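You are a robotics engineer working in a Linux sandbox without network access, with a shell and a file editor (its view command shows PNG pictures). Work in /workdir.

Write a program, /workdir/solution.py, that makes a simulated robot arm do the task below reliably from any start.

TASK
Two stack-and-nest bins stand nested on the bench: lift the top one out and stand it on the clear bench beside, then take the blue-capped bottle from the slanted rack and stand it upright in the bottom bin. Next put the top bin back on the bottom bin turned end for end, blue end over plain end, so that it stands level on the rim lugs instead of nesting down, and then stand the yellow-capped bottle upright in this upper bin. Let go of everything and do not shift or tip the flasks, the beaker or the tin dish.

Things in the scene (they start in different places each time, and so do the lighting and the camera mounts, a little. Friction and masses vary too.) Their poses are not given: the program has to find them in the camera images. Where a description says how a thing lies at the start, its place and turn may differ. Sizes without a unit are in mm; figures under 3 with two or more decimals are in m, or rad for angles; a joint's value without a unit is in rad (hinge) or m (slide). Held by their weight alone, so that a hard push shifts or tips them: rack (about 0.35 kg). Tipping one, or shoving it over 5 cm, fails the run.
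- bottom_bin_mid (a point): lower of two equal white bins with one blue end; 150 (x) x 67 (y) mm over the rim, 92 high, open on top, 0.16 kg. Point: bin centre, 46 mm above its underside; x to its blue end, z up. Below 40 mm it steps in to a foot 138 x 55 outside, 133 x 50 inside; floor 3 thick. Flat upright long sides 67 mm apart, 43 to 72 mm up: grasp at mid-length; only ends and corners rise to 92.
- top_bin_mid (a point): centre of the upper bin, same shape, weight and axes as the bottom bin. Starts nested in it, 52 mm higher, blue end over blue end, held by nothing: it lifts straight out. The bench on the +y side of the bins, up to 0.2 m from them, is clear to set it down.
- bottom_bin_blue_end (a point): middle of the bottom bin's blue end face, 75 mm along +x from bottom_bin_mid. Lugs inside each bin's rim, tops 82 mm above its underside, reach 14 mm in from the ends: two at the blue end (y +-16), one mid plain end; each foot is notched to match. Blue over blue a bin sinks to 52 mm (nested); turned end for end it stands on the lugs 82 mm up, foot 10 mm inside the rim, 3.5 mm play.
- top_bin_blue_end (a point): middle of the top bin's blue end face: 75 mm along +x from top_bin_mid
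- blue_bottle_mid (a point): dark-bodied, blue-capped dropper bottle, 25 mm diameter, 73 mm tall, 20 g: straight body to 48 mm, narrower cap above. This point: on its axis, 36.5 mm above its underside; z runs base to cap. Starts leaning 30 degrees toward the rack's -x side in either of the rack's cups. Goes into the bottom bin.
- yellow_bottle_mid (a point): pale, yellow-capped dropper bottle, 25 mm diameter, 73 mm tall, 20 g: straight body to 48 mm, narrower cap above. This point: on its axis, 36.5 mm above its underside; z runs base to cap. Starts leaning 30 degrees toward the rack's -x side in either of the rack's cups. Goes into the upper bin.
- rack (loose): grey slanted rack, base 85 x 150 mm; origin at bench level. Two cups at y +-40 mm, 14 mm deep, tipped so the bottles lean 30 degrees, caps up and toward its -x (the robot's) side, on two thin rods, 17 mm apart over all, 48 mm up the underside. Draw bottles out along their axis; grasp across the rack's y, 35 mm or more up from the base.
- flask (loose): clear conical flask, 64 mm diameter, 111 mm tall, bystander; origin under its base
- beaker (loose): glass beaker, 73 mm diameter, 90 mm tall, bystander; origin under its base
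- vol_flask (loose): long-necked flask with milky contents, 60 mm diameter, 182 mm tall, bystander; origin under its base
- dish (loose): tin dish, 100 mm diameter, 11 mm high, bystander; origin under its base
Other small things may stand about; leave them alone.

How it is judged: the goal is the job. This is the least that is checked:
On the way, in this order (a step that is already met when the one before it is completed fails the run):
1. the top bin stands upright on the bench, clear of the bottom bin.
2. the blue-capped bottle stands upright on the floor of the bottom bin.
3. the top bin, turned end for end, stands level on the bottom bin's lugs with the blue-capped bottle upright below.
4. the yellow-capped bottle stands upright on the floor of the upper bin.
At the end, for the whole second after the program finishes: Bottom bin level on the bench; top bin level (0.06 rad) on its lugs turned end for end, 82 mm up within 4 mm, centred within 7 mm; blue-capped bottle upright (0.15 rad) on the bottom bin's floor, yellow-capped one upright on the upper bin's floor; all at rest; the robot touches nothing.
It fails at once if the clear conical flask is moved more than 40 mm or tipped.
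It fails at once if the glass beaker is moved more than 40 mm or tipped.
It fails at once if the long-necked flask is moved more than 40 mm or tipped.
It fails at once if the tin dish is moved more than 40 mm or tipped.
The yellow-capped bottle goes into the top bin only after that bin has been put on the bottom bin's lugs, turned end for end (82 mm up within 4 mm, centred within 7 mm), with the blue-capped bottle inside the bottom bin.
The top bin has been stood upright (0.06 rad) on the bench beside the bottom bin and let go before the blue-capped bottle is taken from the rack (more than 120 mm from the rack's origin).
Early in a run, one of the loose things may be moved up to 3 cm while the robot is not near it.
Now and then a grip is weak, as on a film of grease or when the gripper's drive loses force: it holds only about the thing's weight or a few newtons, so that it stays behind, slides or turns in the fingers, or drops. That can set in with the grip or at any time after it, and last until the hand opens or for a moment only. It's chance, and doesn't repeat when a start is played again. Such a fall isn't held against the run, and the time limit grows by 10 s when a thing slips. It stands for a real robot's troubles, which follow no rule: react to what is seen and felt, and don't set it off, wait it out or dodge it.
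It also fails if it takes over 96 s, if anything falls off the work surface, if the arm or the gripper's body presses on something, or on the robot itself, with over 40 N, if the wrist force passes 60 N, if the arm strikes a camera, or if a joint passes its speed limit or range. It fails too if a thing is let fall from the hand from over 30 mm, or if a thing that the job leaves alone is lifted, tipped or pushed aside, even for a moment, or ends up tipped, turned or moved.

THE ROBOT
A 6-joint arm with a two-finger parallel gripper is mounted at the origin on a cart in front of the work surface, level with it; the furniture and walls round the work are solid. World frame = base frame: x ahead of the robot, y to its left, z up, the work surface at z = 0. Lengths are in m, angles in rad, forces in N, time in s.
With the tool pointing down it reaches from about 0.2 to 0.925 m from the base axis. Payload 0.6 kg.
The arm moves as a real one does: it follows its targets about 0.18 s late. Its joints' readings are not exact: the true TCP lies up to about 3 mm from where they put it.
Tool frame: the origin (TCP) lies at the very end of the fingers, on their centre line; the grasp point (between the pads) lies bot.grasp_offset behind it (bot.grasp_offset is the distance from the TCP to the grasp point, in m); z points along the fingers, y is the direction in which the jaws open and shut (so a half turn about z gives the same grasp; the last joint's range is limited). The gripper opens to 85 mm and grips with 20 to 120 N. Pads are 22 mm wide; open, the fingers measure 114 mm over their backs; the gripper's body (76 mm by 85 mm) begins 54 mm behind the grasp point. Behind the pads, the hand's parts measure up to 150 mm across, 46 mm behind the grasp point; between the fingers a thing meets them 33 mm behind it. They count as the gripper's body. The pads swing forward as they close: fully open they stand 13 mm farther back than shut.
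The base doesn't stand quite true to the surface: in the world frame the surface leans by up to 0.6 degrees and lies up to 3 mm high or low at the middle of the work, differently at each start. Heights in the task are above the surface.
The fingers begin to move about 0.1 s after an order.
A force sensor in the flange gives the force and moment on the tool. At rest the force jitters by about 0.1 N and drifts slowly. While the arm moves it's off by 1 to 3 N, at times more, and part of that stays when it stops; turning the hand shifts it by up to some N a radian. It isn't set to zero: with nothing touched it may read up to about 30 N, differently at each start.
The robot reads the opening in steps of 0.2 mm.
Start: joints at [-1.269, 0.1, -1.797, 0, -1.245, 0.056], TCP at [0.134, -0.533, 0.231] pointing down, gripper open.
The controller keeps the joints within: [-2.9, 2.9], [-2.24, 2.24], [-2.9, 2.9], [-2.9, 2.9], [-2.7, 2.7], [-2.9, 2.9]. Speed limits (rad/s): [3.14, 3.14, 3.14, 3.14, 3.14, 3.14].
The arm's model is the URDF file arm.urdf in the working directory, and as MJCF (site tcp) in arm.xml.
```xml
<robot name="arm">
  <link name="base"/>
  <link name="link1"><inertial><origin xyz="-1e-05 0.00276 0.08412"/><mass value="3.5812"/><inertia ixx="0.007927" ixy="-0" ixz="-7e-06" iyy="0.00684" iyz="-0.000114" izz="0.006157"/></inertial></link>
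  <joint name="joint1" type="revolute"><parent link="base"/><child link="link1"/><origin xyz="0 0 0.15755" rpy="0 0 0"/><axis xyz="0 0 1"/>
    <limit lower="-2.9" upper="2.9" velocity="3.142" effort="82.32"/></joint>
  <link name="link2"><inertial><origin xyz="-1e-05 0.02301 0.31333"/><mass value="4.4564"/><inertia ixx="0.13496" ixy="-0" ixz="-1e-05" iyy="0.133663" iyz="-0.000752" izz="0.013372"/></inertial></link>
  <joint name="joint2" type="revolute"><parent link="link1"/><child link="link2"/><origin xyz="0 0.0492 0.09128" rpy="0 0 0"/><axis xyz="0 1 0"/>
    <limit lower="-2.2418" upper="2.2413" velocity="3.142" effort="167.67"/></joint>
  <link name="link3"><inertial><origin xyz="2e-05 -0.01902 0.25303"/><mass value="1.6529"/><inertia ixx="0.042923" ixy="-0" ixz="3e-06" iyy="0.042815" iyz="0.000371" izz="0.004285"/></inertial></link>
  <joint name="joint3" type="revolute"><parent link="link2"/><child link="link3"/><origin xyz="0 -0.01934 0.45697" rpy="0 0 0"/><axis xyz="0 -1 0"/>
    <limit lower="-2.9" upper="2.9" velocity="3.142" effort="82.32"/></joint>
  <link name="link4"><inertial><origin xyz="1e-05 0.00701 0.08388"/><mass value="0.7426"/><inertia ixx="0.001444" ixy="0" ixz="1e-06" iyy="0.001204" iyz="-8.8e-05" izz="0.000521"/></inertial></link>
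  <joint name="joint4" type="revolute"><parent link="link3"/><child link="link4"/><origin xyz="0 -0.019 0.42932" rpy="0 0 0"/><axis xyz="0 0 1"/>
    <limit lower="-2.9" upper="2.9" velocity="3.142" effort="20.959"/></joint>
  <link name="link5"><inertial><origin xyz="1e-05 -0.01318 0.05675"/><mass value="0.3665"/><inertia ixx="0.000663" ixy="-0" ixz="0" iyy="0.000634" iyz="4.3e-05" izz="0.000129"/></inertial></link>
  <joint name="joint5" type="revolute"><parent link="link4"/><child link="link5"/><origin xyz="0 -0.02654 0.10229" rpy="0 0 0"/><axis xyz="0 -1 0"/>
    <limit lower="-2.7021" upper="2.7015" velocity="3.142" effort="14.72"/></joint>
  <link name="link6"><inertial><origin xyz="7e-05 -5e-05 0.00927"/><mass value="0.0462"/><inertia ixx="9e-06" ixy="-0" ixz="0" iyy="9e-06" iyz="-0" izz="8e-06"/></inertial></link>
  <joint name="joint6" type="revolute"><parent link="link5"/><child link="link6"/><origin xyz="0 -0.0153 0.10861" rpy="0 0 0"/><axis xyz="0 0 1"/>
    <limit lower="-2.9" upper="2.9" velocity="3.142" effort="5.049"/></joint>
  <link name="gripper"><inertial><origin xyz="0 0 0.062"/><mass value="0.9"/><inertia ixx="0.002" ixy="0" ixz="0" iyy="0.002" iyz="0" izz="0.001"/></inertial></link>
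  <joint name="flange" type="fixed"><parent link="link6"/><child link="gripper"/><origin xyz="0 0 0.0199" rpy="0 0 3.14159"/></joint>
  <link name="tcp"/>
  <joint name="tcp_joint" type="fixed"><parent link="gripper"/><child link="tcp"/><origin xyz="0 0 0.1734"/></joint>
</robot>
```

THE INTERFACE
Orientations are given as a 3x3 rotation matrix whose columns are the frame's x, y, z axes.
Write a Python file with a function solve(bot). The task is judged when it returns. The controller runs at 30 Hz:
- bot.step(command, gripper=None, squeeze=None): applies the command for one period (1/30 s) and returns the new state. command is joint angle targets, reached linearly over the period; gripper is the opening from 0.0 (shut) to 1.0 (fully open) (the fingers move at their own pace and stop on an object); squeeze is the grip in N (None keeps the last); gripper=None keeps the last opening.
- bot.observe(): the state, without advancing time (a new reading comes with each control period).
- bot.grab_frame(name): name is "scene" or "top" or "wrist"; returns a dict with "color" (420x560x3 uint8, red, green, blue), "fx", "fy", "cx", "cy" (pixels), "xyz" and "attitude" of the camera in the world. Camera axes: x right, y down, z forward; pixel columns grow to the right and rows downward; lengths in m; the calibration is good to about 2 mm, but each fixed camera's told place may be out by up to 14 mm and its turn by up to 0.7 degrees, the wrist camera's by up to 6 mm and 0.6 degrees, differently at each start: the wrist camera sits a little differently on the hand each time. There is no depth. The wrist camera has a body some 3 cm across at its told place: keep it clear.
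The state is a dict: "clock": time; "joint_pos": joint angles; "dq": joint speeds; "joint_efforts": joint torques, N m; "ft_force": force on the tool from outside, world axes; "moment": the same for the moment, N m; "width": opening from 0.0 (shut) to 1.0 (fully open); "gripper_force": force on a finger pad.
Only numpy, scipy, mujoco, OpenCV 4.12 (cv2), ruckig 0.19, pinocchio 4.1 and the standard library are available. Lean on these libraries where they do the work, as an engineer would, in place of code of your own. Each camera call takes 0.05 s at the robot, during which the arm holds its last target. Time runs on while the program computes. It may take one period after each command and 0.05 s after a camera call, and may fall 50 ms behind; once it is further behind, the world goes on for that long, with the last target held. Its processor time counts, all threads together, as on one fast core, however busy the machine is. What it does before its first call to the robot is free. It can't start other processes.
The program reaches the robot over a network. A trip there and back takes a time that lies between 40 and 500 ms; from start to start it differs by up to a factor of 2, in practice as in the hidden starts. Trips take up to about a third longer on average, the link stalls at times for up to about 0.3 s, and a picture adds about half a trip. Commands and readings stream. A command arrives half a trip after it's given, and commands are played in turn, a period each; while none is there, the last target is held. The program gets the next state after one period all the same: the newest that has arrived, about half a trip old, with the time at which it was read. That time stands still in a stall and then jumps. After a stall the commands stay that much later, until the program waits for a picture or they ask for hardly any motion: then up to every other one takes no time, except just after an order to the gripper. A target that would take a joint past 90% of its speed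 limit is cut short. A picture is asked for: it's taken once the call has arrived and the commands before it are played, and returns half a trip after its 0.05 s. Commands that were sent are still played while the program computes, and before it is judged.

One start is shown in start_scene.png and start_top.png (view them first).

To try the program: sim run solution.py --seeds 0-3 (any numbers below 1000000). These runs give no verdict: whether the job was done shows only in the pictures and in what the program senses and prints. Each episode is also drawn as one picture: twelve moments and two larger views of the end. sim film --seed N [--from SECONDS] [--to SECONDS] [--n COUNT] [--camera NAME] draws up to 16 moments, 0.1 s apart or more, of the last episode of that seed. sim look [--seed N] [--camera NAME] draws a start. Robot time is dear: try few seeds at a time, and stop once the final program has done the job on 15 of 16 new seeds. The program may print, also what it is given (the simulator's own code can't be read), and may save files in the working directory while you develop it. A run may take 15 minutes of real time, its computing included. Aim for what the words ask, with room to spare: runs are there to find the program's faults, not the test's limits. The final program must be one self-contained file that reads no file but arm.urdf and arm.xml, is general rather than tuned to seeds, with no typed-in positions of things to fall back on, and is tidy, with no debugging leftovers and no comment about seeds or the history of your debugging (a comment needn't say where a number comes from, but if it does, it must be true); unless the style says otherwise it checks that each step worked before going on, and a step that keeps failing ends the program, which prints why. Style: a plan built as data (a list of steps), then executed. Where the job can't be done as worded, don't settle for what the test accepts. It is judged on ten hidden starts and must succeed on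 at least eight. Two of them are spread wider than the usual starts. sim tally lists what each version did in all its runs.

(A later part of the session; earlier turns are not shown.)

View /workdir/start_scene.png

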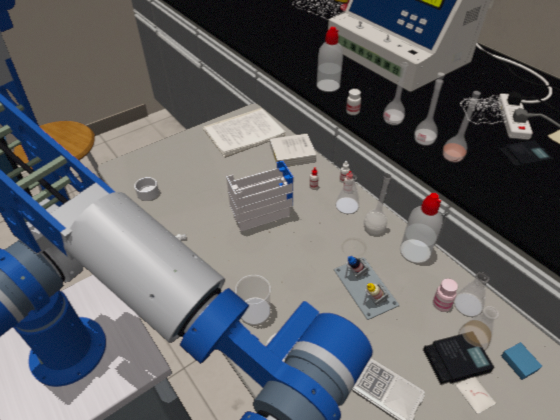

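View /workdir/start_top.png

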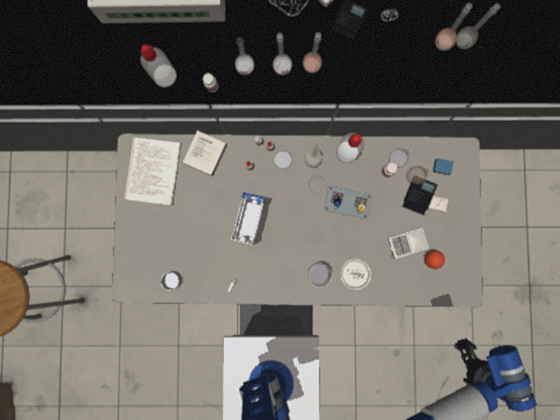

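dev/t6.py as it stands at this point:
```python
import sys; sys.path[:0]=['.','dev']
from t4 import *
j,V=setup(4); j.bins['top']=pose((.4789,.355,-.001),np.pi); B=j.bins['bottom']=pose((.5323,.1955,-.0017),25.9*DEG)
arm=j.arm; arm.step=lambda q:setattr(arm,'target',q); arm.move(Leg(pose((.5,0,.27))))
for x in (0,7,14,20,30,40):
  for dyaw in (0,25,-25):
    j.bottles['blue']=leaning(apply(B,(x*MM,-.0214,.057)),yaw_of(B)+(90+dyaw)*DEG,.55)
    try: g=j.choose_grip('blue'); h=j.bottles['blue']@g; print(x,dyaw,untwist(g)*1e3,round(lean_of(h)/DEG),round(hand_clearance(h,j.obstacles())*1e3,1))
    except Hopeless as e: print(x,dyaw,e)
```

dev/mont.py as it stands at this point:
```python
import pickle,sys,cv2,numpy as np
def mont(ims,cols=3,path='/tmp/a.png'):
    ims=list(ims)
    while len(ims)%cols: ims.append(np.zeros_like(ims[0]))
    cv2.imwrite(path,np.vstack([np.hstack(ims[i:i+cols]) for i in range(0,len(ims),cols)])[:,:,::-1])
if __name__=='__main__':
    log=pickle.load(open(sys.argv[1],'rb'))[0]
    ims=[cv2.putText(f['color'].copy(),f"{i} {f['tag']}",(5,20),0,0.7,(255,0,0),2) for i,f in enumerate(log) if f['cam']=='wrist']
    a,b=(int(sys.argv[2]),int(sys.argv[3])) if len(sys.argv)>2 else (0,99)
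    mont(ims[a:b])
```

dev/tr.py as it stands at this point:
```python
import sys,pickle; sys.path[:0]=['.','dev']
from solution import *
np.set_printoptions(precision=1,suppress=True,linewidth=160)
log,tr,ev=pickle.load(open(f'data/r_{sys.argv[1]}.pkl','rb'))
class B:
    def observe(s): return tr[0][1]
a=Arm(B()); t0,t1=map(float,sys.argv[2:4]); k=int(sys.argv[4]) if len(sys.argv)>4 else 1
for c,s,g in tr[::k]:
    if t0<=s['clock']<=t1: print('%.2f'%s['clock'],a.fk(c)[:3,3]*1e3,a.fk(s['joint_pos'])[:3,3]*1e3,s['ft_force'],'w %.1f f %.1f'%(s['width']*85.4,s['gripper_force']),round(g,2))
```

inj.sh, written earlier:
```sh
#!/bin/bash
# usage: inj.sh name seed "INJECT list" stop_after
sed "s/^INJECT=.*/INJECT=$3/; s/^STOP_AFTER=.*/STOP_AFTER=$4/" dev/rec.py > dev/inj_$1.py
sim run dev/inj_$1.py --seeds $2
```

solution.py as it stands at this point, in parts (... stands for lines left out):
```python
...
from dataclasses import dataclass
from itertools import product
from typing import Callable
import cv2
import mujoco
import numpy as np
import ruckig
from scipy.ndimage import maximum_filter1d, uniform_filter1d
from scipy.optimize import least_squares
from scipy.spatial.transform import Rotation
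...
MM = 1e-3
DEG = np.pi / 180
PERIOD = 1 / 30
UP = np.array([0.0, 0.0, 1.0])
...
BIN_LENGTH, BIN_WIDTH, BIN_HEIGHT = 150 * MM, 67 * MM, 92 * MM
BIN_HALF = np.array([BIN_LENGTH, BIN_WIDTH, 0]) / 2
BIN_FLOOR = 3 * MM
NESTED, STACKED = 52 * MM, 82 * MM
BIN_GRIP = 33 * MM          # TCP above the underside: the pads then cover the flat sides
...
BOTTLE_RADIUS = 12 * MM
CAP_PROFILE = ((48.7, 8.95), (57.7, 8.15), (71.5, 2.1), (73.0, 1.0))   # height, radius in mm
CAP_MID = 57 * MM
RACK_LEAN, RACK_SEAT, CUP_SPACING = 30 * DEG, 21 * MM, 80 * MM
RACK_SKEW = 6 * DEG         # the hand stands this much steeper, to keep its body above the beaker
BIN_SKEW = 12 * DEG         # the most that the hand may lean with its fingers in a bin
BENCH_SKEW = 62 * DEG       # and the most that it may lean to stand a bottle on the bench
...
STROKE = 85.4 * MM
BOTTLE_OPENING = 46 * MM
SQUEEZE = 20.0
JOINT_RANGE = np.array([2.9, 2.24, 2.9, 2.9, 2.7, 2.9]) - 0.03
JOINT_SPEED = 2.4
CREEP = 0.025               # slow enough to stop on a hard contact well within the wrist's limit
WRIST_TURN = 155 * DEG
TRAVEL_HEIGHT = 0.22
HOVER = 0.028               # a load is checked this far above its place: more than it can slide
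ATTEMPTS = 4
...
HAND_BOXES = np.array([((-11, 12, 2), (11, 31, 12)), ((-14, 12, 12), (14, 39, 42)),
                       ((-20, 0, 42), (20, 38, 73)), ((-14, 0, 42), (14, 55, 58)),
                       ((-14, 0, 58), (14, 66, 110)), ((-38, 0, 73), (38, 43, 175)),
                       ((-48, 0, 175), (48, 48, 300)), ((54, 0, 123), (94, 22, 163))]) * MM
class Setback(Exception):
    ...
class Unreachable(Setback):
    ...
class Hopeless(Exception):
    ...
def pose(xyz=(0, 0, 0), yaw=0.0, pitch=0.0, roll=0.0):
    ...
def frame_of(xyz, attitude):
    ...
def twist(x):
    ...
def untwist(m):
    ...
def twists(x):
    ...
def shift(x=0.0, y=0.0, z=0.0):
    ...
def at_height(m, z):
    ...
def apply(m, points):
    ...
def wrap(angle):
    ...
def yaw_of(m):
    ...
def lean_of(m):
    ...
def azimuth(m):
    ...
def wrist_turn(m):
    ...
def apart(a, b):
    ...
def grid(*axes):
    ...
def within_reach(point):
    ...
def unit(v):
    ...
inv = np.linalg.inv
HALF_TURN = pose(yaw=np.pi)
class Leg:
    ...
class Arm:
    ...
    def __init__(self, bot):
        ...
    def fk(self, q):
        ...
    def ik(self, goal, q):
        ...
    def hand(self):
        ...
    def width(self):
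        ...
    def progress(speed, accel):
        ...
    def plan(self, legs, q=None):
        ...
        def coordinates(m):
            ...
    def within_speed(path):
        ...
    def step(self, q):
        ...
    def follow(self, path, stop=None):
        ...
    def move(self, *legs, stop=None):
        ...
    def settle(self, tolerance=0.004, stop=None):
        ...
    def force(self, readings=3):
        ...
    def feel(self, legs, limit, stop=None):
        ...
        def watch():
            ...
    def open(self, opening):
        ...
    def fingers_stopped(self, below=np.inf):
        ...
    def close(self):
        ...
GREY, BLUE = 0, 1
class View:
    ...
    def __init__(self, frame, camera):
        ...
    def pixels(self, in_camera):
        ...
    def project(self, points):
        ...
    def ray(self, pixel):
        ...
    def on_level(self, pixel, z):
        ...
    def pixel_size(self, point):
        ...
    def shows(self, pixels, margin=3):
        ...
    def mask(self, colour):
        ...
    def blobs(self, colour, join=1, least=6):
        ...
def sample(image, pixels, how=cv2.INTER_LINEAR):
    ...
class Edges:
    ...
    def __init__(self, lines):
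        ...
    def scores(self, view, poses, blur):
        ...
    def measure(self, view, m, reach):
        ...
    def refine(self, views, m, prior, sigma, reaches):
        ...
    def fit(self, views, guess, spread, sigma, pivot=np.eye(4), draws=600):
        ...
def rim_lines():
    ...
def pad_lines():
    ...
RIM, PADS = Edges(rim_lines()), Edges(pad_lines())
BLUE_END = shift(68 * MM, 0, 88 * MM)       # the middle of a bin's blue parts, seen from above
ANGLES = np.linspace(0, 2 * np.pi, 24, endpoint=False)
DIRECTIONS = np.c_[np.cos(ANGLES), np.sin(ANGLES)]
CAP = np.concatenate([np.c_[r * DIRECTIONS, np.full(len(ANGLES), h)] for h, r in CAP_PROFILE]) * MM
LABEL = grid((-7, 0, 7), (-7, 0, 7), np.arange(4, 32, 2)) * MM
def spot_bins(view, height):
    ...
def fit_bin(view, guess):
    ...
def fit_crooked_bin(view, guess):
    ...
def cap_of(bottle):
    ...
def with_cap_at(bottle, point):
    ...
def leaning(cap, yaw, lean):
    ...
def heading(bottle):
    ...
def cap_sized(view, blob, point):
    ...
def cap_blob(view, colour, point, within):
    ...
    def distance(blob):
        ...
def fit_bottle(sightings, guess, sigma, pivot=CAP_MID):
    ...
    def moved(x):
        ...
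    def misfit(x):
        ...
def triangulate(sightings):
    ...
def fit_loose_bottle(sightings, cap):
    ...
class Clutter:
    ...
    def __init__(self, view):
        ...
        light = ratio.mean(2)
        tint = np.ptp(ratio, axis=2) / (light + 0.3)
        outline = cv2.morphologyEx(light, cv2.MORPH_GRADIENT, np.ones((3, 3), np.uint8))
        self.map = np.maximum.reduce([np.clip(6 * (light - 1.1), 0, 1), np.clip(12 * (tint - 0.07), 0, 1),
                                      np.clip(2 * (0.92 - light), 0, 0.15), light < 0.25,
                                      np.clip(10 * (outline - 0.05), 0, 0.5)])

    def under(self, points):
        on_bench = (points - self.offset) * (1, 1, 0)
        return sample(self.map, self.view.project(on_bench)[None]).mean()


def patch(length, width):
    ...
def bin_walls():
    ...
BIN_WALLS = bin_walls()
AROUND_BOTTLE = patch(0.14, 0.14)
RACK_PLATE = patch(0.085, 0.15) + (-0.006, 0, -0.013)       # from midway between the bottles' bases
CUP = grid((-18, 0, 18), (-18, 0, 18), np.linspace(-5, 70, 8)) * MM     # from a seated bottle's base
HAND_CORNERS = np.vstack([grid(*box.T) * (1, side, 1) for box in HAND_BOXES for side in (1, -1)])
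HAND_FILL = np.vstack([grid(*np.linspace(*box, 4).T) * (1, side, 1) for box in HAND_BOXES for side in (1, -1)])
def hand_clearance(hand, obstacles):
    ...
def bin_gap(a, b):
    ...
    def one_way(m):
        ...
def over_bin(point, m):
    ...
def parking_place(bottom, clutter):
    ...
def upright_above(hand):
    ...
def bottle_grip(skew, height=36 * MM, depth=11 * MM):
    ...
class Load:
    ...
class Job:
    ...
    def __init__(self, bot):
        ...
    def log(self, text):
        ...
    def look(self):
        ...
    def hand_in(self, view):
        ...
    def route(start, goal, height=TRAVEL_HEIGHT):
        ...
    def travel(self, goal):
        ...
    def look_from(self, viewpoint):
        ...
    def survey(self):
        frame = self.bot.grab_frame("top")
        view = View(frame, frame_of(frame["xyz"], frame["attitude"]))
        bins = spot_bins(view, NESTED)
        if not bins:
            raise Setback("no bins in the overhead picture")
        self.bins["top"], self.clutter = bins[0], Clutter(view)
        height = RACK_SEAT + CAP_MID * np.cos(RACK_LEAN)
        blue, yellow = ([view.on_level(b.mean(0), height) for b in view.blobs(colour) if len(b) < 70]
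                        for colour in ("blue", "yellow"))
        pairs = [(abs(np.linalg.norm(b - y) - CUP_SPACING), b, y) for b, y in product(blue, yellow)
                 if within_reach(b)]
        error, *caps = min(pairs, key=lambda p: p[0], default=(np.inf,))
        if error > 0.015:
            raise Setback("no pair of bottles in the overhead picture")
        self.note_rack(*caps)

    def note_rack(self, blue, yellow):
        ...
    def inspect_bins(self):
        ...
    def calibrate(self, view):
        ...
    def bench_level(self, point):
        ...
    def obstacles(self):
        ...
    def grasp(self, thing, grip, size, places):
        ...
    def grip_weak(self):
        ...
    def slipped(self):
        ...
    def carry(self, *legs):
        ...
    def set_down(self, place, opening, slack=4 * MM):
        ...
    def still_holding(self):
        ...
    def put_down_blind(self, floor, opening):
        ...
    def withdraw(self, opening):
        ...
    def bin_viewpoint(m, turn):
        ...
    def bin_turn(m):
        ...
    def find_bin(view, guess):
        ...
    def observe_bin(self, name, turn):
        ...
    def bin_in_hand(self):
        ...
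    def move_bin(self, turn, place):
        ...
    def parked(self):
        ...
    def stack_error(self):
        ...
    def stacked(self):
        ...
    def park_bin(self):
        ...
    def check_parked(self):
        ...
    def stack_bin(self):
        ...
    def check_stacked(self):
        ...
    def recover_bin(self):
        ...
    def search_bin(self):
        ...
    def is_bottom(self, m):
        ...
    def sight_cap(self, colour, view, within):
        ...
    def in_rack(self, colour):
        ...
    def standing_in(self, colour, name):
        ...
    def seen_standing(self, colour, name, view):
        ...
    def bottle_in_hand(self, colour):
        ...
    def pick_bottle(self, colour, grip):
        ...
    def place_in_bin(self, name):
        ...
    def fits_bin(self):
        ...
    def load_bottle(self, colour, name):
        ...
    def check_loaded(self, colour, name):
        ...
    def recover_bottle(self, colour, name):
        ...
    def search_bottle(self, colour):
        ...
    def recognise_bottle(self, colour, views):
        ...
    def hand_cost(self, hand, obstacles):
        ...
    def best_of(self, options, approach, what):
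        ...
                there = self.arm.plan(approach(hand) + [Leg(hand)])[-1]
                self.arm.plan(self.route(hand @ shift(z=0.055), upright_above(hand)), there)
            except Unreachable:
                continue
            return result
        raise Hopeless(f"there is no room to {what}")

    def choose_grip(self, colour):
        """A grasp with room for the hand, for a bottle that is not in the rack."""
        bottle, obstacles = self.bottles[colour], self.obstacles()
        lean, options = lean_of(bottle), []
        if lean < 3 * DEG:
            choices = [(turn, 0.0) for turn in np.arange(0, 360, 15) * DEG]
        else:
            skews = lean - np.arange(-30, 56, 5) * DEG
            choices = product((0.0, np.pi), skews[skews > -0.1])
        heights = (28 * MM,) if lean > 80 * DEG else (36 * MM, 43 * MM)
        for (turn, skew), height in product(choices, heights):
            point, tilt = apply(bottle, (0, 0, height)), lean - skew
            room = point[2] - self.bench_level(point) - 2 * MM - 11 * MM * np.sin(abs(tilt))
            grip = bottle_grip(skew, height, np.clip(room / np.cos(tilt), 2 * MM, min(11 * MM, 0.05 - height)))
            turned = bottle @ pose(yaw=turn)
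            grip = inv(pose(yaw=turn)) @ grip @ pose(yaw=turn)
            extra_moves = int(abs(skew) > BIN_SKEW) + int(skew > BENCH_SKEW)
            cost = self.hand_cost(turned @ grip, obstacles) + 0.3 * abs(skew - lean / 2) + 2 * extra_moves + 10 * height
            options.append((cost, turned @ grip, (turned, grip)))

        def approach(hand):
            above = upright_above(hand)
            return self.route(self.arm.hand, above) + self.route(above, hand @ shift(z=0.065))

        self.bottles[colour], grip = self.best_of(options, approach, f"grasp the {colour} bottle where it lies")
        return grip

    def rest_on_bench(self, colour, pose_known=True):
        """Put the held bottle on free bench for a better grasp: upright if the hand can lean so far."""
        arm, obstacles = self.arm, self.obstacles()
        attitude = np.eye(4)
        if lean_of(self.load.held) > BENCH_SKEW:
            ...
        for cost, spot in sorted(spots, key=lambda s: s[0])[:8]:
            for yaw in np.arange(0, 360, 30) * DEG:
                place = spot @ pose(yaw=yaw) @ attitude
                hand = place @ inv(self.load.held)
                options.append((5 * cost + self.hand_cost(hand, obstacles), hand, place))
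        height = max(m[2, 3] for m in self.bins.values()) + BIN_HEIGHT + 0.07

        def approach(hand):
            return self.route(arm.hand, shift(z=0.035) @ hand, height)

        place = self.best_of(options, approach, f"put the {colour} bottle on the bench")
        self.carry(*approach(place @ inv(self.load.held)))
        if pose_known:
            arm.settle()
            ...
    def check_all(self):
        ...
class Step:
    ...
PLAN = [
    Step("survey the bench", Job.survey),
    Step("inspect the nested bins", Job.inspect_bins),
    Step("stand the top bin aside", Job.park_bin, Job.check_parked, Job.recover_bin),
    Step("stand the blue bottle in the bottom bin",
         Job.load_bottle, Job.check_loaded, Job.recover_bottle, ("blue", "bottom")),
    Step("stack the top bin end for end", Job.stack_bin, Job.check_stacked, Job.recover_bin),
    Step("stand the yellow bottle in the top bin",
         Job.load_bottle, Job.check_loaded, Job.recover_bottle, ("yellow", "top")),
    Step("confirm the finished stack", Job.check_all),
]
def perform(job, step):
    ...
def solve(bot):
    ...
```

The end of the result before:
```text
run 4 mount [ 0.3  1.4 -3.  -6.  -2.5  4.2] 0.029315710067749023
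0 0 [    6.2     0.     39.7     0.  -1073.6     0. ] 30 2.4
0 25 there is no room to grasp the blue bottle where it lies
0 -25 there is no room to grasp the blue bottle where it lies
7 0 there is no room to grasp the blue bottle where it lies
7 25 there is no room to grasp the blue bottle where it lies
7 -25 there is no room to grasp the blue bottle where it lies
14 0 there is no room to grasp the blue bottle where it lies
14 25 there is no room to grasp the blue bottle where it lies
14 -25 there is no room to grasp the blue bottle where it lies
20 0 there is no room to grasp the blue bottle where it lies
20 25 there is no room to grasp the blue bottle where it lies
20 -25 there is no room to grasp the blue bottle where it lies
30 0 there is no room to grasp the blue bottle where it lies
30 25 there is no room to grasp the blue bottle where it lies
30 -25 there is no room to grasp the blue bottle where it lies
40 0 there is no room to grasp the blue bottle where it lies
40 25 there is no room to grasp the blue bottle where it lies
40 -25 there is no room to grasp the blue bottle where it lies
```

```bash
cd /workdir; python3 - <<'E'
s=open('solution.py').read()
a=s.index("    def choose_grip("); b=s.index("        def approach(hand):\n            above")
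s=s[:a]+'''    def choose_grip(self, colour):
        """A grasp with room for the hand, for a bottle that is not in the rack."""
        bottle, obstacles = self.bottles[colour], self.obstacles()
        lean, options = lean_of(bottle), []
        skews = lean - np.arange(-30, 56, 5) * DEG
        if lean < 3 * DEG:
            choices = product(np.arange(0, 360, 15) * DEG, [0.0], (36 * MM, 43 * MM), [0.0])
        elif lean < 80 * DEG:
            choices = product((0.0, np.pi), skews[skews > -0.1], (36 * MM, 43 * MM), (0.0, -6 * MM, 6 * MM))
        else:
            choices = product((0.0, np.pi), skews, [28 * MM], [0.0])
        for turn, skew, height, aside in choices:
            point, tilt = apply(bottle, (0, 0, height)), lean - skew
            room = point[2] - self.bench_level(point) - 2 * MM - 11 * MM * np.sin(abs(tilt))
            depth = np.clip(room / np.cos(tilt), 2 * MM, min(11 * MM, 0.05 - height))
            hand = bottle @ bottle_grip(skew, height, depth) @ pose((aside, 0, 0), turn)
            extra_moves = int(abs(skew) > BIN_SKEW) + int(skew > BENCH_SKEW)
            awkward = 2 * extra_moves + 0.3 * abs(skew - lean / 2) + 10 * (height + abs(aside))
            options.append((self.hand_cost(hand, obstacles) + awkward, hand, (bottle @ pose(yaw=turn), hand)))

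'''+s[b:]
s=s.replace('''        self.bottles[colour], grip = self.best_of(options, approach, f"grasp the {colour} bottle where it lies")
        return grip
''','''        self.bottles[colour], hand = self.best_of(options, approach, f"grasp the {colour} bottle where it lies")
        return inv(self.bottles[colour]) @ hand
''')
open('solution.py','w').write(s)
E
python3 dev/t6.py
```

```text
run 4 mount [ 0.3  1.4 -3.  -6.  -2.5  4.2] 0.03503584861755371
0 0 [    6.2    -0.     39.7     0.  -1073.6    -0. ] 30 2.4
0 25 there is no room to grasp the blue bottle where it lies
0 -25 there is no room to grasp the blue bottle where it lies
7 0 there is no room to grasp the blue bottle where it lies
7 25 there is no room to grasp the blue bottle where it lies
7 -25 there is no room to grasp the blue bottle where it lies
14 0 there is no room to grasp the blue bottle where it lies
14 25 there is no room to grasp the blue bottle where it lies
14 -25 there is no room to grasp the blue bottle where it lies
20 0 there is no room to grasp the blue bottle where it lies
20 25 there is no room to grasp the blue bottle where it lies
20 -25 there is no room to grasp the blue bottle where it lies
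30 0 there is no room to grasp the blue bottle where it lies
30 25 there is no room to grasp the blue bottle where it lies
30 -25 there is no room to grasp the blue bottle where it lies
40 0 there is no room to grasp the blue bottle where it lies
40 25 there is no room to grasp the blue bottle where it lies
40 -25 there is no room to grasp the blue bottle where it lies
```

```bash
cd /workdir; cat >> dev/t6.py <<'E'
b=leaning(apply(B,(0,-.0214,.057)),yaw_of(B)+90*DEG,.55); print(apply(inv(B),b[:3,3])*1e3)
for tilt in (-10,0,10):
 for aside in (-6,0,6):
  h=b@bottle_grip(.55-tilt*DEG,.043,.007)@shift(x=aside*MM); O=j.obstacles(); P=apply(inv(h),O); P[:,1]=abs(P[:,1]); D=np.maximum(HAND_BOXES[:,:1]-P,P-HAND_BOXES[:,1:]).max(2); i,k=np.unravel_index(D.argmin(),D.shape)
  print(tilt,aside,apply(inv(B),h[:3,3])*1e3,D.min()*1e3,i,apply(inv(B),O[k])*1e3,[round(hand_clearance(h@shift(z=z),O)*1e3,1) for z in (0,.03,.065)],j.hand_cost(h,O))
E
python3 dev/t6.py | tail -10
```

```text
[0.  8.4 8.4]
-10 -6 [  0.  -21.2  39.2] -0.282037106343282 1 [ 19.5 -32.   57. ] [np.float64(-0.3), np.float64(5.3), np.float64(24.0)] inf
-10 0 [  0.  -15.3  38.2] 2.0571863801844192 0 [ 11.7 -26.   40. ] [np.float64(2.1), np.float64(11.3), np.float64(23.2)] 5.387845905960592
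-10 6 [-0.  -9.4 37.1] 5.857097355245724 0 [-35.1 -26.   40. ] [np.float64(5.9), np.float64(14.3), np.float64(17.2)] 5.318284588915944
0 -6 [  0.  -20.1  38.1] -2.082378794970823 1 [ 35.1 -32.   57. ] [np.float64(-2.1), np.float64(0.9), np.float64(23.1)] inf
0 0 [ -0.  -14.1  38.1] 0.9176212050292336 0 [ 27.3 -26.   40. ] [np.float64(0.9), np.float64(6.9), np.float64(23.1)] inf
0 6 [-0.  -8.1 38.1] 6.9176212050292385 0 [ 27.3 -26.   40. ] [np.float64(6.9), np.float64(9.9), np.float64(23.1)] 5.491071295867374
10 -6 [  0.  -18.8  37.1] -5.362502809035989 1 [-27.3 -32.   72. ] [np.float64(-5.4), np.float64(-4.0), np.float64(20.7)] inf
10 0 [  0.  -12.9  38.2] -1.031861002163315 1 [-27.3 -32.   72. ] [np.float64(-1.0), np.float64(2.0), np.float64(20.7)] inf
10 6 [ 0.  -7.  39.2] 1.495175444498063 3 [-55. -32.  92.] [np.float64(1.5), np.float64(5.4), np.float64(20.7)] inf
```

```bash
cd /workdir; python3 - <<'E'
s=open('solution.py').read()
s=s.replace('''    def under(self, points):''','''    def erase(self, points):
        """Leave out a thing whose shape is known better than the picture shows it."""
        hull = cv2.convexHull(self.view.project(points).round().astype(np.int32))
        cv2.fillConvexPoly(self.map, hull, 0)
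        cv2.polylines(self.map, [hull], True, 0, 5)

    def under(self, points):''')
s=s.replace('''        self.bins["top"], self.clutter = bins[0], Clutter(view)
''','''        self.bins["top"], self.clutter = bins[0], Clutter(view)
        self.clutter.erase(np.vstack([apply(shift(z=z) @ bins[0], BIN_WALLS) for z in (0, -NESTED)]))
''')
open('solution.py','w').write(s)
E
python3 dev/t6.py | head -8; (dev/inj.sh a 51 "[('aside',3.0,6,5),('blue',1.75,6,5)]" "'blue'" > /tmp/a.txt & dev/inj.sh b 52 "[('stack',1.9,6,5),('yellow',0.3,6,4)]" None > /tmp/b.txt; wait; cat /tmp/a.txt /tmp/b.txt)
```

```text
run 4 mount [ 0.3  1.4 -3.  -6.  -2.5  4.2] 0.034035444259643555
0 0 [  -0.5   -0.    23.5    0.  -462.7   -0. ] 5 3.8
0 25 there is no room to grasp the blue bottle where it lies
0 -25 there is no room to grasp the blue bottle where it lies
7 0 there is no room to grasp the blue bottle where it lies
7 25 there is no room to grasp the blue bottle where it lies
7 -25 there is no room to grasp the blue bottle where it lies
14 0 there is no room to grasp the blue bottle where it lies
seed 51: ran (54.88 s, 1.75 s of it while the program computed)
  peaks (forces smoothed over 0.04 s; joint_speed as a share of its limit): {'wrist_N': 17.54, 'joint_speed': 0.75}
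  printed:
      0.0 s  done: survey the bench
      2.5 s  done: inspect the nested bins
      6.1 s      bin_in_hand kept [ 0.  0.  0. -0.  0.  0.] f=24 agree 0.80
      8.3 s      INJECT ['aside', 3.0, 6, 5, 1] at [0.506 0.273 0.139]
      8.6 s  setback in 'stand the top bin aside': it slipped from the fingers
     14.9 s  top bin found 156 mm from the bottom one, -1 mm up, leaning 0.02 rad
     15.9 s      observe_bin top [469.9 291.3  -4.8] 180.0 agree 0.78
     17.1 s      observe_bin bottom [516.9 142.3  -3.8] -7.0 agree 0.84
     17.1 s  done: stand the top bin aside
     22.5 s      bottle_in_hand kept [-0.  0.  0. -0.  0.  0.] f=0
     22.5 s  setback in 'stand the blue bottle in the bottom bin': the bottle slid in the fingers
     22.8 s      bottle_in_hand kept [-0.  0.  0. -0.  0.  0.] f=23
     23.6 s      INJECT ['blue', 1.75, 6, 5, 1] at [ 0.592 -0.327  0.09 ]
     23.8 s  it slipped from the fingers
     27.4 s  blue bottle found with its cap at [ 0.5   -0.224  0.013], leaning 2.00 rad
     47.1 s      bottle_in_hand kept [ 0.  0.  0.  0. -0.  0.] f=20
     49.8 s      bottle_in_hand kept [ 0.  0.  0.  0. -0.  0.] f=20
     53.3 s      observe_bin bottom [516.  143.4  -3.7] -7.0 agree 0.84
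     53.3 s  giving up at 'stand the blue bottle in the bottom bin': (test ends here, step done)
    saved 5
seed 51 drawn, picture: /workdir/pics/film_9_51.png
1 run
seed 52: ran (89.13 s, 1.27 s of it while the program computed)
  peaks (forces smoothed over 0.04 s; joint_speed as a share of its limit): {'wrist_N': 21.46, 'joint_speed': 0.75}
  printed:
      0.0 s  done: survey the bench
      2.2 s  done: inspect the nested bins
      5.9 s      bin_in_hand kept [ 0.  0.  0.  0.  0. -0.] f=24 agree 0.89
      9.4 s      bin_in_hand kept [ 0.  0.  0.  0.  0. -0.] f=24 agree 0.89
     12.7 s      observe_bin top [487.6 281.8  -1.3] 179.9 agree 0.88
     15.0 s      observe_bin bottom [507.4 131.1  -1.6] -26.2 agree 0.86
     15.0 s  done: stand the top bin aside
     19.9 s      bottle_in_hand kept [-0. -0.  0. -0. -0.  0.] f=20
     22.3 s      bottle_in_hand kept [-0. -0.  0. -0. -0.  0.] f=20
     25.9 s      observe_bin bottom [507.6 131.2  -1.7] -26.1 agree 0.87
     25.9 s  done: stand the blue bottle in the bottom bin
     27.4 s      observe_bin bottom [507.3 131.2  -1.7] -26.2 agree 0.86
     28.6 s      observe_bin top [488.1 281.8  -1.1] 179.9 agree 0.89
     32.1 s      bin_in_hand kept [ 0.  0.  0.  0.  0. -0.] f=25 agree 0.89
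     33.0 s      INJECT ['stack', 1.9, 6, 5, 1] at [0.502 0.185 0.142]
     33.3 s      bin_in_hand moved [  7.   0. -18.  -2. -44.  -2.] f=0 agree 0.50
     35.9 s  setback in 'stack the top bin end for end': it met something 12 mm above its place
     36.0 s      bin_in_hand unseen [-0.  0. -0.  0.  0.  0.] f=23 agree 0.39
     36.0 s  the bin is not seen in the fingers
     39.7 s  top bin found 13 mm from the bottom one, 88 mm up, leaning 0.08 rad
     44.2 s      bin_in_hand kept [ 0. -0. -0. -0. -0. -0.] f=27 agree 0.88
     46.0 s      bin_in_hand kept [ 0. -0. -0. -0. -0. -0.] f=27 agree 0.85
     49.3 s      observe_bin top [488.8 282.7  -1.1] -179.7 agree 0.89
     50.4 s      observe_bin bottom [511.9 131.1  -1.7] -26.5 agree 0.85
     51.3 s      observe_bin bottom [511.9 131.2  -1.7] -26.5 agree 0.86
     52.5 s      observe_bin top [488.8 282.6  -1.1] -179.8 agree 0.89
     57.4 s      bin_in_hand kept [-0.  0. -0.  0. -0.  0.] f=25 agree 0.88
     58.5 s      bin_in_hand kept [-0.  0. -0.  0. -0.  0.] f=25 agree 0.88
     61.7 s      observe_bin top [513.1 131.6  80.5] 153.6 agree 0.89
     61.7 s  top bin 82.1 mm up, 1.5 mm off centre, 0.002 rad off level
     61.7 s  done: stack the top bin end for end
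     66.5 s      INJECT ['yellow', 0.3, 6, 4, 1] at [ 0.573 -0.179  0.045]
     66.8 s      bottle_in_hand moved [ -2.   0. -31.  -0.  33.   0.] f=0
     66.8 s  setback in 'stand the yellow bottle in the top bin': the bottle slid in the fingers
     67.2 s      bottle_in_hand kept [0. 0. 0. 0. 0. 0.] f=19
     75.3 s  yellow bottle found with its cap at [0.6   0.19  0.056], leaning 0.01 rad
     81.9 s      bottle_in_hand kept [-0. -0.  0.  0.  0. -0.] f=20
     84.2 s      bottle_in_hand kept [-0. -0.  0.  0.  0. -0.] f=20
     87.5 s      observe_bin top [513.4 131.1  80.1] 153.6 agree 0.86
     87.5 s  done: stand the yellow bottle in the top bin
     87.5 s  done: confirm the finished stack
    saved 6
seed 52 drawn, picture: /workdir/pics/film_10_52.png
1 run
```

```bash
cd /workdir; sim film --seed 51 --from 23.3 --to 46 --n 16; python3 dev/mont.py data/r_5.pkl 8 20
```

View /tmp/a.png

View /workdir/pics/film_10_52.png

```text
picture: /workdir/pics/part_1_51.png
```

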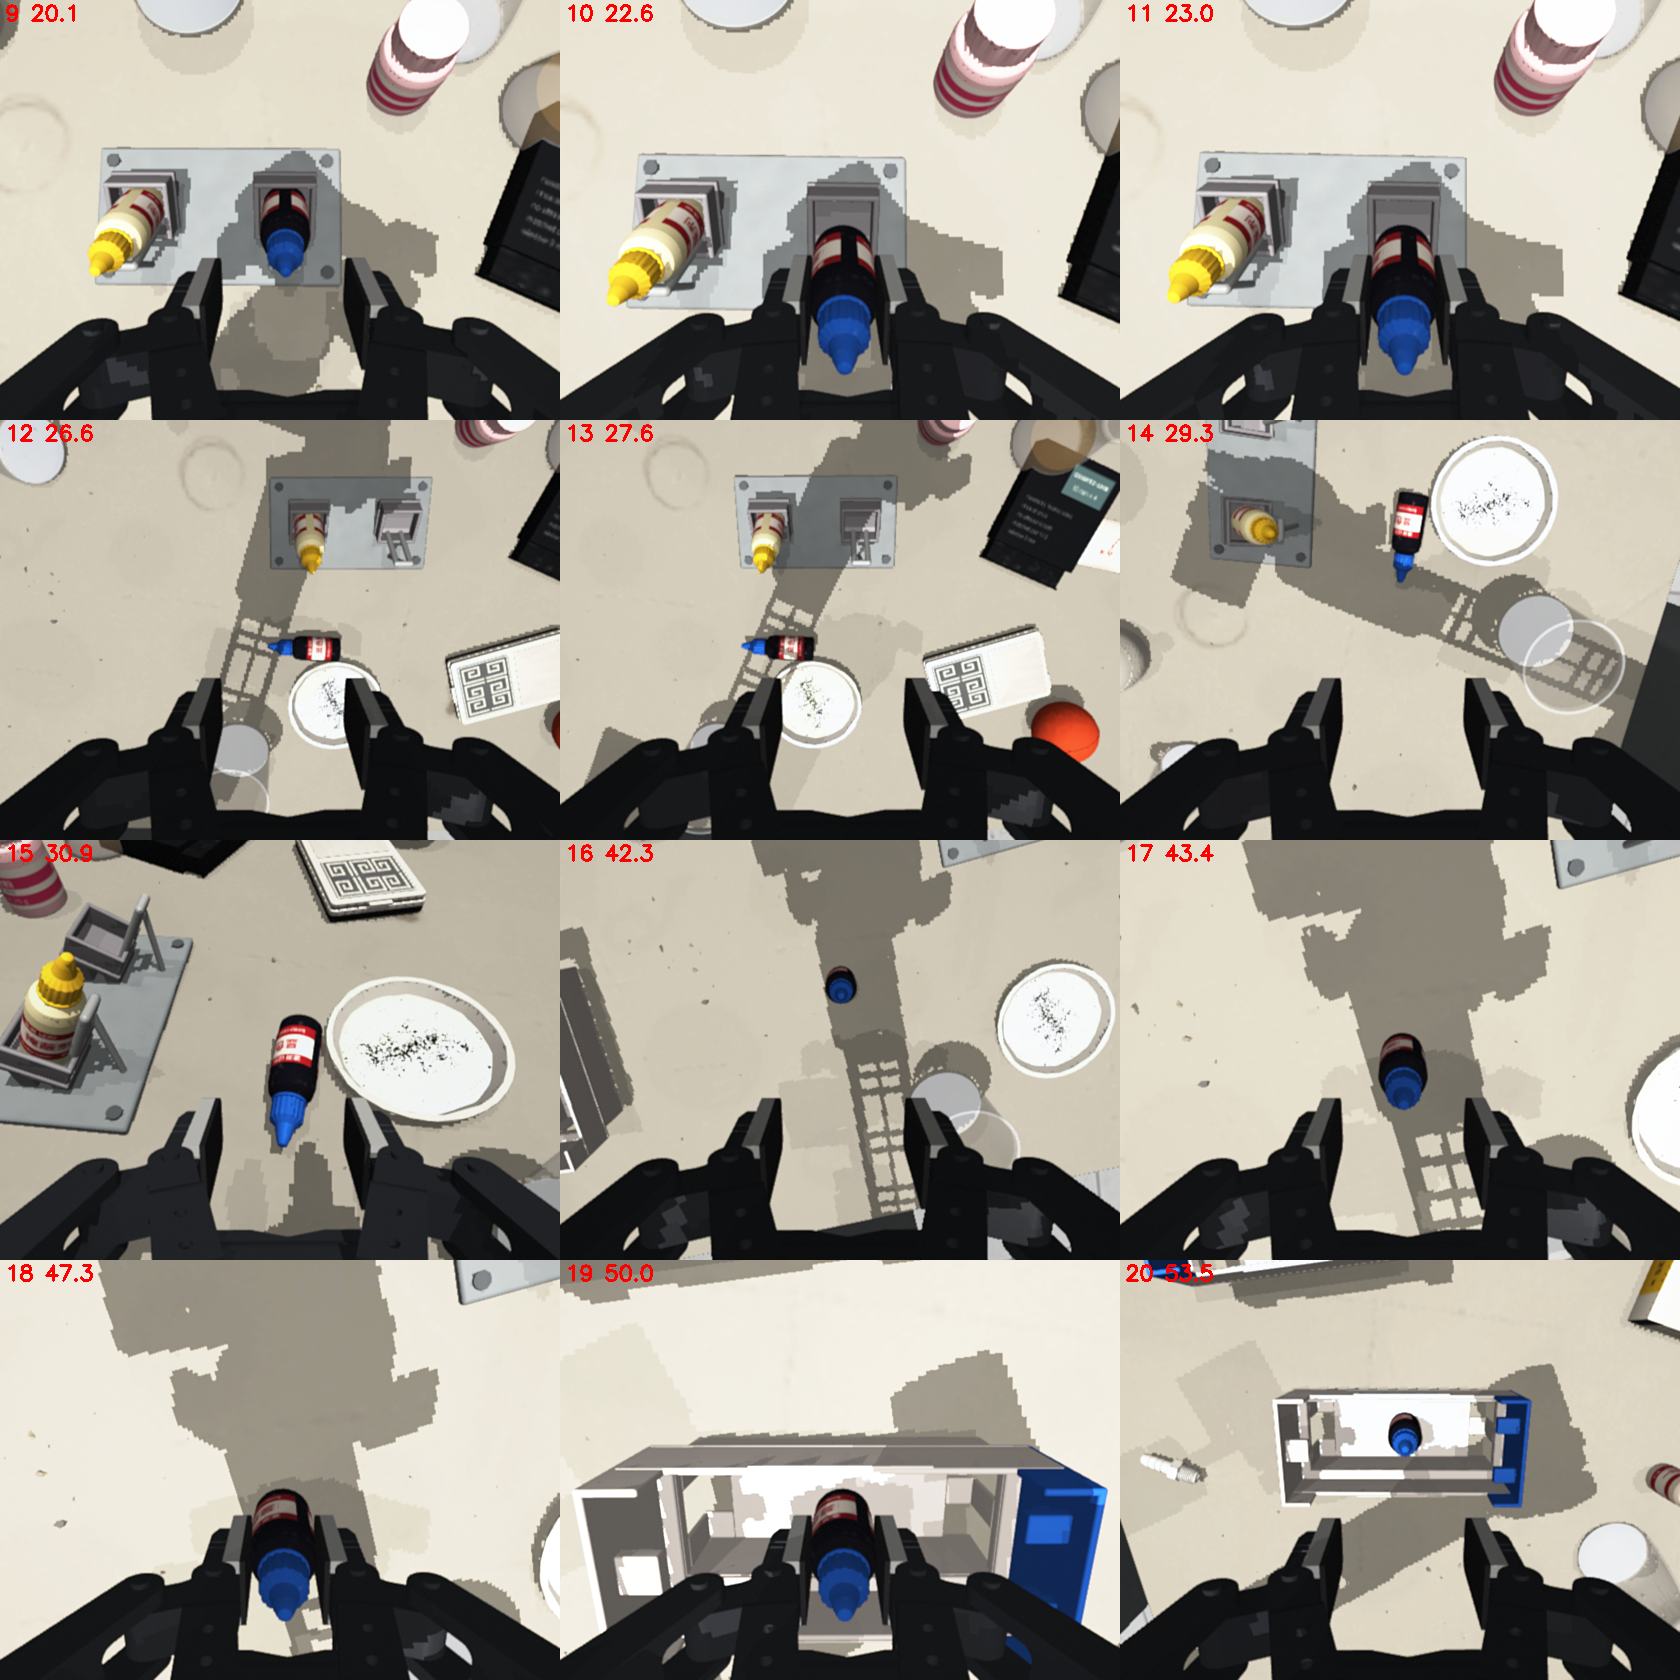

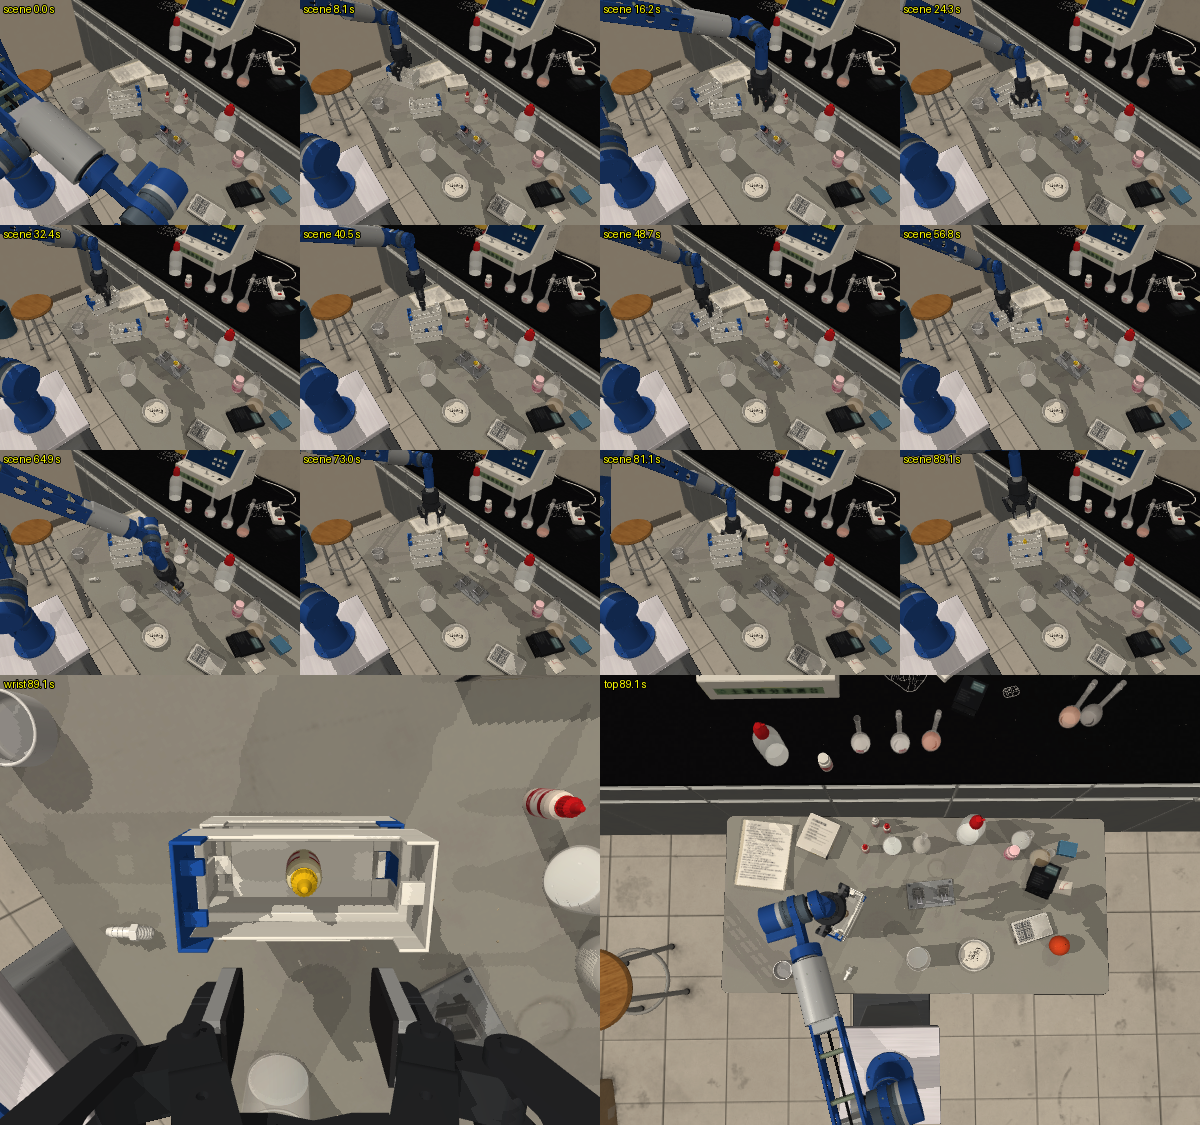

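```bash
cd /workdir; python3 dev/tr.py 5 21.3 23.0 1 | cut -d' ' -f1- | awk '{print}' | sed -n '1,60p'; python3 dev/tr.py 5 33 39.5 6
```

```text
21.30 [ 611.8 -328.1   43.3] [ 610.5 -327.8   43.9] [ 4.8 -9.1  8.5] w 46.0 f 0.0 0.54
21.33 [ 611.8 -328.1   43.3] [ 610.9 -327.8   43.6] [ 4.8 -8.6  8.4] w 46.0 f 0.0 0.54
21.37 [ 611.8 -328.1   43.3] [ 611.2 -327.9   43.6] [ 4.8 -8.8  8.4] w 46.0 f 0.0 0.54
21.40 [ 611.8 -328.1   43.3] [ 611.4 -328.    43.6] [ 4.4 -9.   8.4] w 46.0 f 0.0 0.0
21.43 [ 611.8 -328.1   43.3] [ 611.6 -328.    43.7] [ 4.4 -8.5  7.9] w 46.0 f 0.0 0.0
21.47 [ 611.8 -328.1   43.3] [ 611.7 -328.1   43.8] [ 4.4 -8.4  8.3] w 46.0 f 0.0 0.0
21.50 [ 611.8 -328.1   43.3] [ 611.8 -328.1   43.9] [ 4.2 -8.6  8. ] w 46.0 f 0.0 0.0
21.52 [ 611.8 -328.1   43.3] [ 611.9 -328.2   43.9] [ 4.4 -8.6  8.4] w 46.0 f 0.0 0.0
21.56 [ 611.8 -328.1   43.3] [ 611.9 -328.2   43.9] [ 4.2 -8.8  8. ] w 44.6 f 0.0 0.0
21.60 [ 611.8 -328.1   43.3] [ 611.9 -328.2   43.9] [ 4.3 -8.3  7.9] w 38.9 f 0.0 0.0
21.63 [ 611.8 -328.1   43.3] [ 611.9 -328.2   43.8] [ 4.3 -8.6  7.9] w 34.0 f 0.0 0.0
21.67 [ 611.8 -328.1   43.3] [ 611.9 -328.2   43.8] [ 4.3 -8.5  8.4] w 29.0 f 0.0 0.0
21.69 [ 611.8 -328.1   43.3] [ 611.9 -328.2   43.7] [ 4.2 -8.7  8.4] w 25.3 f 0.4 0.0
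21.73 [ 611.8 -328.1   43.3] [ 612.  -328.2   43.8] [ 3.6 -8.1 10.6] w 23.5 f 19.9 0.0
21.77 [ 611.8 -328.1   43.3] [ 612.  -328.3   43.9] [ 3.9 -8.4  9.5] w 23.5 f 19.8 0.0
21.80 [ 611.8 -328.1   43.3] [ 612.  -328.3   43.8] [ 3.7 -8.4  9.9] w 23.5 f 19.8 0.0
21.83 [ 611.8 -328.1   43.3] [ 612.  -328.3   43.8] [ 3.5 -8.2 10.4] w 23.5 f 19.9 0.0
21.87 [ 611.8 -328.1   43.3] [ 612.  -328.3   43.8] [ 3.6 -8.2 10.3] w 23.5 f 19.9 0.0
21.90 [ 611.6 -328.1   43.7] [ 612.  -328.3   43.8] [ 3.3 -8.1 10.8] w 23.5 f 19.9 0.0
21.93 [ 611.  -328.1   44.7] [ 612.  -328.3   43.8] [ 3.4 -7.7 10.6] w 23.5 f 19.9 0.0
21.96 [ 609.8 -328.1   46.6] [ 612.  -328.3   43.8] [ 3.1 -8.1 11.3] w 23.5 f 19.9 0.0
21.99 [ 608.1 -328.2   49.4] [ 612.  -328.3   43.8] [ 3.2 -8.  11.2] w 23.5 f 19.9 0.0
22.03 [ 605.9 -328.2   53. ] [ 612.  -328.3   43.8] [ 3.2 -7.9 11.5] w 23.5 f 19.9 0.0
22.07 [ 603.5 -328.2   57. ] [ 612.  -328.3   43.8] [ 3.4 -8.2 10.6] w 23.5 f 19.9 0.0
22.10 [ 601.1 -328.3   61.1] [ 612.  -328.2   43.9] [ 5.3 -8.6  7.6] w 23.5 f 19.7 0.0
22.13 [ 598.8 -328.3   64.9] [ 611.6 -327.9   44.4] [ 5.6 -8.5  7.7] w 23.5 f 19.7 0.0
22.17 [ 596.8 -328.4   68.3] [ 610.8 -327.6   45.4] [ 6.7 -9.5  7.5] w 23.5 f 19.7 0.0
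22.20 [ 595.3 -328.4   70.8] [ 609.5 -327.3   47. ] [ 6.  -9.   7.9] w 23.5 f 19.7 0.0
22.23 [ 594.3 -328.4   72.3] [ 607.8 -327.2   49.3] [ 6.2 -8.9  7.2] w 23.5 f 19.7 0.0
22.26 [ 593.9 -328.4   73. ] [ 606.4 -327.1   51.4] [ 5.7 -9.   6.9] w 23.5 f 19.7 0.0
22.30 [ 593.8 -328.4   73.2] [ 604.  -327.2   55.6] [ 5.5 -8.9  7.2] w 23.5 f 19.7 0.0
22.32 [ 593.8 -328.4   73.2] [ 602.5 -327.3   58.2] [ 4.6 -9.   7.1] w 23.5 f 19.6 0.0
22.37 [ 593.8 -328.4   73.2] [ 600.2 -327.5   62.6] [ 4.1 -9.   7.9] w 23.5 f 19.6 0.0
22.40 [ 593.8 -328.4   73.2] [ 598.7 -327.8   65.7] [ 4.2 -9.   8.2] w 24.1 f 5.7 0.0
22.43 [ 593.8 -328.4   73.2] [ 597.5 -328.1   68.3] [ 4.8 -9.1  8.4] w 24.4 f 2.0 0.0
22.47 [ 593.8 -328.4   73.2] [ 596.6 -328.3   70.3] [ 4.1 -9.5  8.3] w 24.4 f 0.1 0.0
22.67 [ 593.8 -328.4   73.2] [ 594.4 -328.6   73.2] [ 5.9 -8.7  8.3] w 23.5 f 22.8 0.0
22.70 [ 593.8 -328.4   73.2] [ 594.3 -328.6   73.2] [ 6.2 -8.7  8.4] w 23.5 f 22.8 0.0
22.73 [ 593.8 -328.4   73.2] [ 594.2 -328.5   73.2] [ 5.4 -8.9  8.6] w 23.5 f 22.8 0.0
22.77 [ 593.8 -328.4   73.2] [ 594.2 -328.5   73.2] [ 5.5 -9.3  8.5] w 23.5 f 22.8 0.0
22.80 [ 593.8 -328.4   73.2] [ 594.1 -328.5   73.1] [ 5.3 -9.   8.6] w 23.5 f 22.8 0.0
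33.15 [ 496.6 -255.7   11.7] [ 496.7 -250.7   15.3] [ 4.8 -7.9  8.7] w 46.0 f 0.0 0.54
33.34 [ 496.6 -257.8   10.3] [ 496.6 -254.6   12.6] [ 4.6 -8.1  8.2] w 46.0 f 0.0 0.54
33.55 [ 496.6 -257.8   10.3] [ 496.6 -257.5   10.6] [ 4.4 -8.3  8.3] w 46.0 f 0.2 0.0
33.75 [ 496.6 -257.8   10.3] [ 496.7 -257.7   10.3] [ 4.9 -8.5  8.1] w 40.0 f 0.0 0.0
33.94 [ 496.6 -257.8   10.3] [ 496.7 -257.8   10.3] [ 4.8 -8.2  8.6] w 23.5 f 23.5 0.0
34.14 [ 496.6 -257.8   17.5] [ 496.7 -257.8   10.3] [ 4.2 -8.1  8.6] w 23.5 f 23.5 0.0
34.35 [ 496.6 -257.8   42.3] [ 496.7 -258.    14.8] [ 4.6 -8.1  7.7] w 23.5 f 23.5 0.0
34.69 [ 496.6 -257.8   46.2] [ 497.3 -258.2   44.3] [ 4.5 -8.2  7.6] w 23.5 f 23.5 0.0
34.90 [ 496.6 -257.8   91.7] [ 496.2 -257.9   46.3] [ 5.1 -8.2  7.2] w 23.5 f 23.5 0.0
35.10 [ 496.7 -257.   152.6] [ 495.3 -258.1   81.2] [ 3.7 -7.7  6.2] w 23.5 f 23.5 0.0
35.29 [ 497.7 -243.4  158.1] [ 497.2 -257.   137.8] [ 5.  -8.4  9.4] w 23.5 f 23.5 0.0
35.49 [ 499.1 -225.7  158.2] [ 497.6 -245.9  154.9] [ 4.8 -7.9  8.2] w 23.5 f 23.5 0.0
35.70 [ 500.3 -209.   158.1] [ 496.3 -228.8  156. ] [ 3.9 -8.7  8. ] w 23.5 f 23.5 0.0
35.90 [ 501.7 -191.9  158.1] [ 496.2 -212.4  156. ] [ 4.5 -9.6  9.1] w 23.5 f 23.5 0.0
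36.10 [ 503.5 -170.2  158.1] [ 498.2 -196.   157.6] [ 4.3 -9.2  7.9] w 23.5 f 23.5 0.0
36.30 [ 505.9 -139.5  153.8] [ 500.4 -175.2  158.1] [ 4.7 -9.4  7.6] w 23.5 f 23.4 0.0
36.50 [ 507.9 -115.1   98.2] [ 504.8 -147.4  154.5] [  6.  -10.8  10.8] w 23.5 f 23.5 0.0
36.70 [ 508.3 -109.9   59.8] [ 509.  -121.1  110.3] [ 6.1 -9.6  9. ] w 23.5 f 23.5 0.0
36.90 [ 508.3 -109.9   59.4] [ 507.  -109.8   66.3] [ 6.5 -8.5  7.4] w 23.5 f 23.5 0.0
37.10 [ 508.3 -109.9   59.4] [ 508.3 -109.9   61.4] [ 5.6 -8.8  8. ] w 23.5 f 23.5 0.0
37.29 [ 508.3 -109.9   59.4] [ 508.5 -110.2   60.8] [ 5.2 -8.6  8. ] w 23.5 f 23.5 0.0
37.50 [ 508.3 -109.9   56.9] [ 508.3 -110.1   59.9] [ 4.9 -8.8  8. ] w 23.5 f 23.5 0.0
37.59 [ 508.3 -109.9   51.9] [ 508.2 -110.    59.5] [ 4.9 -8.8  8.2] w 23.5 f 23.5 0.0
37.90 [ 508.3 -109.9   46.9] [ 508.7 -109.9   55.3] [ 5.5 -9.   8. ] w 23.5 f 23.5 0.0
38.10 [ 508.3 -109.9   41.9] [ 508.5 -109.9   51.1] [ 5.6 -8.5  7.9] w 23.5 f 23.5 0.0
38.30 [ 508.3 -109.9   36.9] [ 508.3 -109.9   46. ] [ 5.5 -9.6  8.4] w 23.5 f 23.5 0.0
38.49 [ 508.3 -109.9   31.9] [ 508.3 -109.9   41.2] [ 5.4 -8.6  7.8] w 23.5 f 23.5 0.0
38.69 [ 508.3 -109.9   29.6] [ 508.3 -109.9   36.2] [ 5.5 -9.2  8. ] w 23.5 f 23.5 0.0
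38.90 [ 508.3 -109.9   27.2] [ 508.2 -109.9   31.8] [ 5.4 -9.4  8.3] w 23.5 f 23.5 0.0
39.10 [ 508.3 -109.9   24.8] [ 508.3 -109.9   29.3] [ 5.2 -9.1  8.7] w 23.5 f 23.5 0.0
39.29 [ 508.3 -109.9   22.4] [ 508.3 -109.9   26.9] [ 5.7 -8.8  8.5] w 23.5 f 23.5 0.0
39.50 [ 508.3 -109.9   20. ] [ 508.3 -109.9   24.4] [ 5.1 -8.7  8.2] w 23.5 f 23.5 0.0
```

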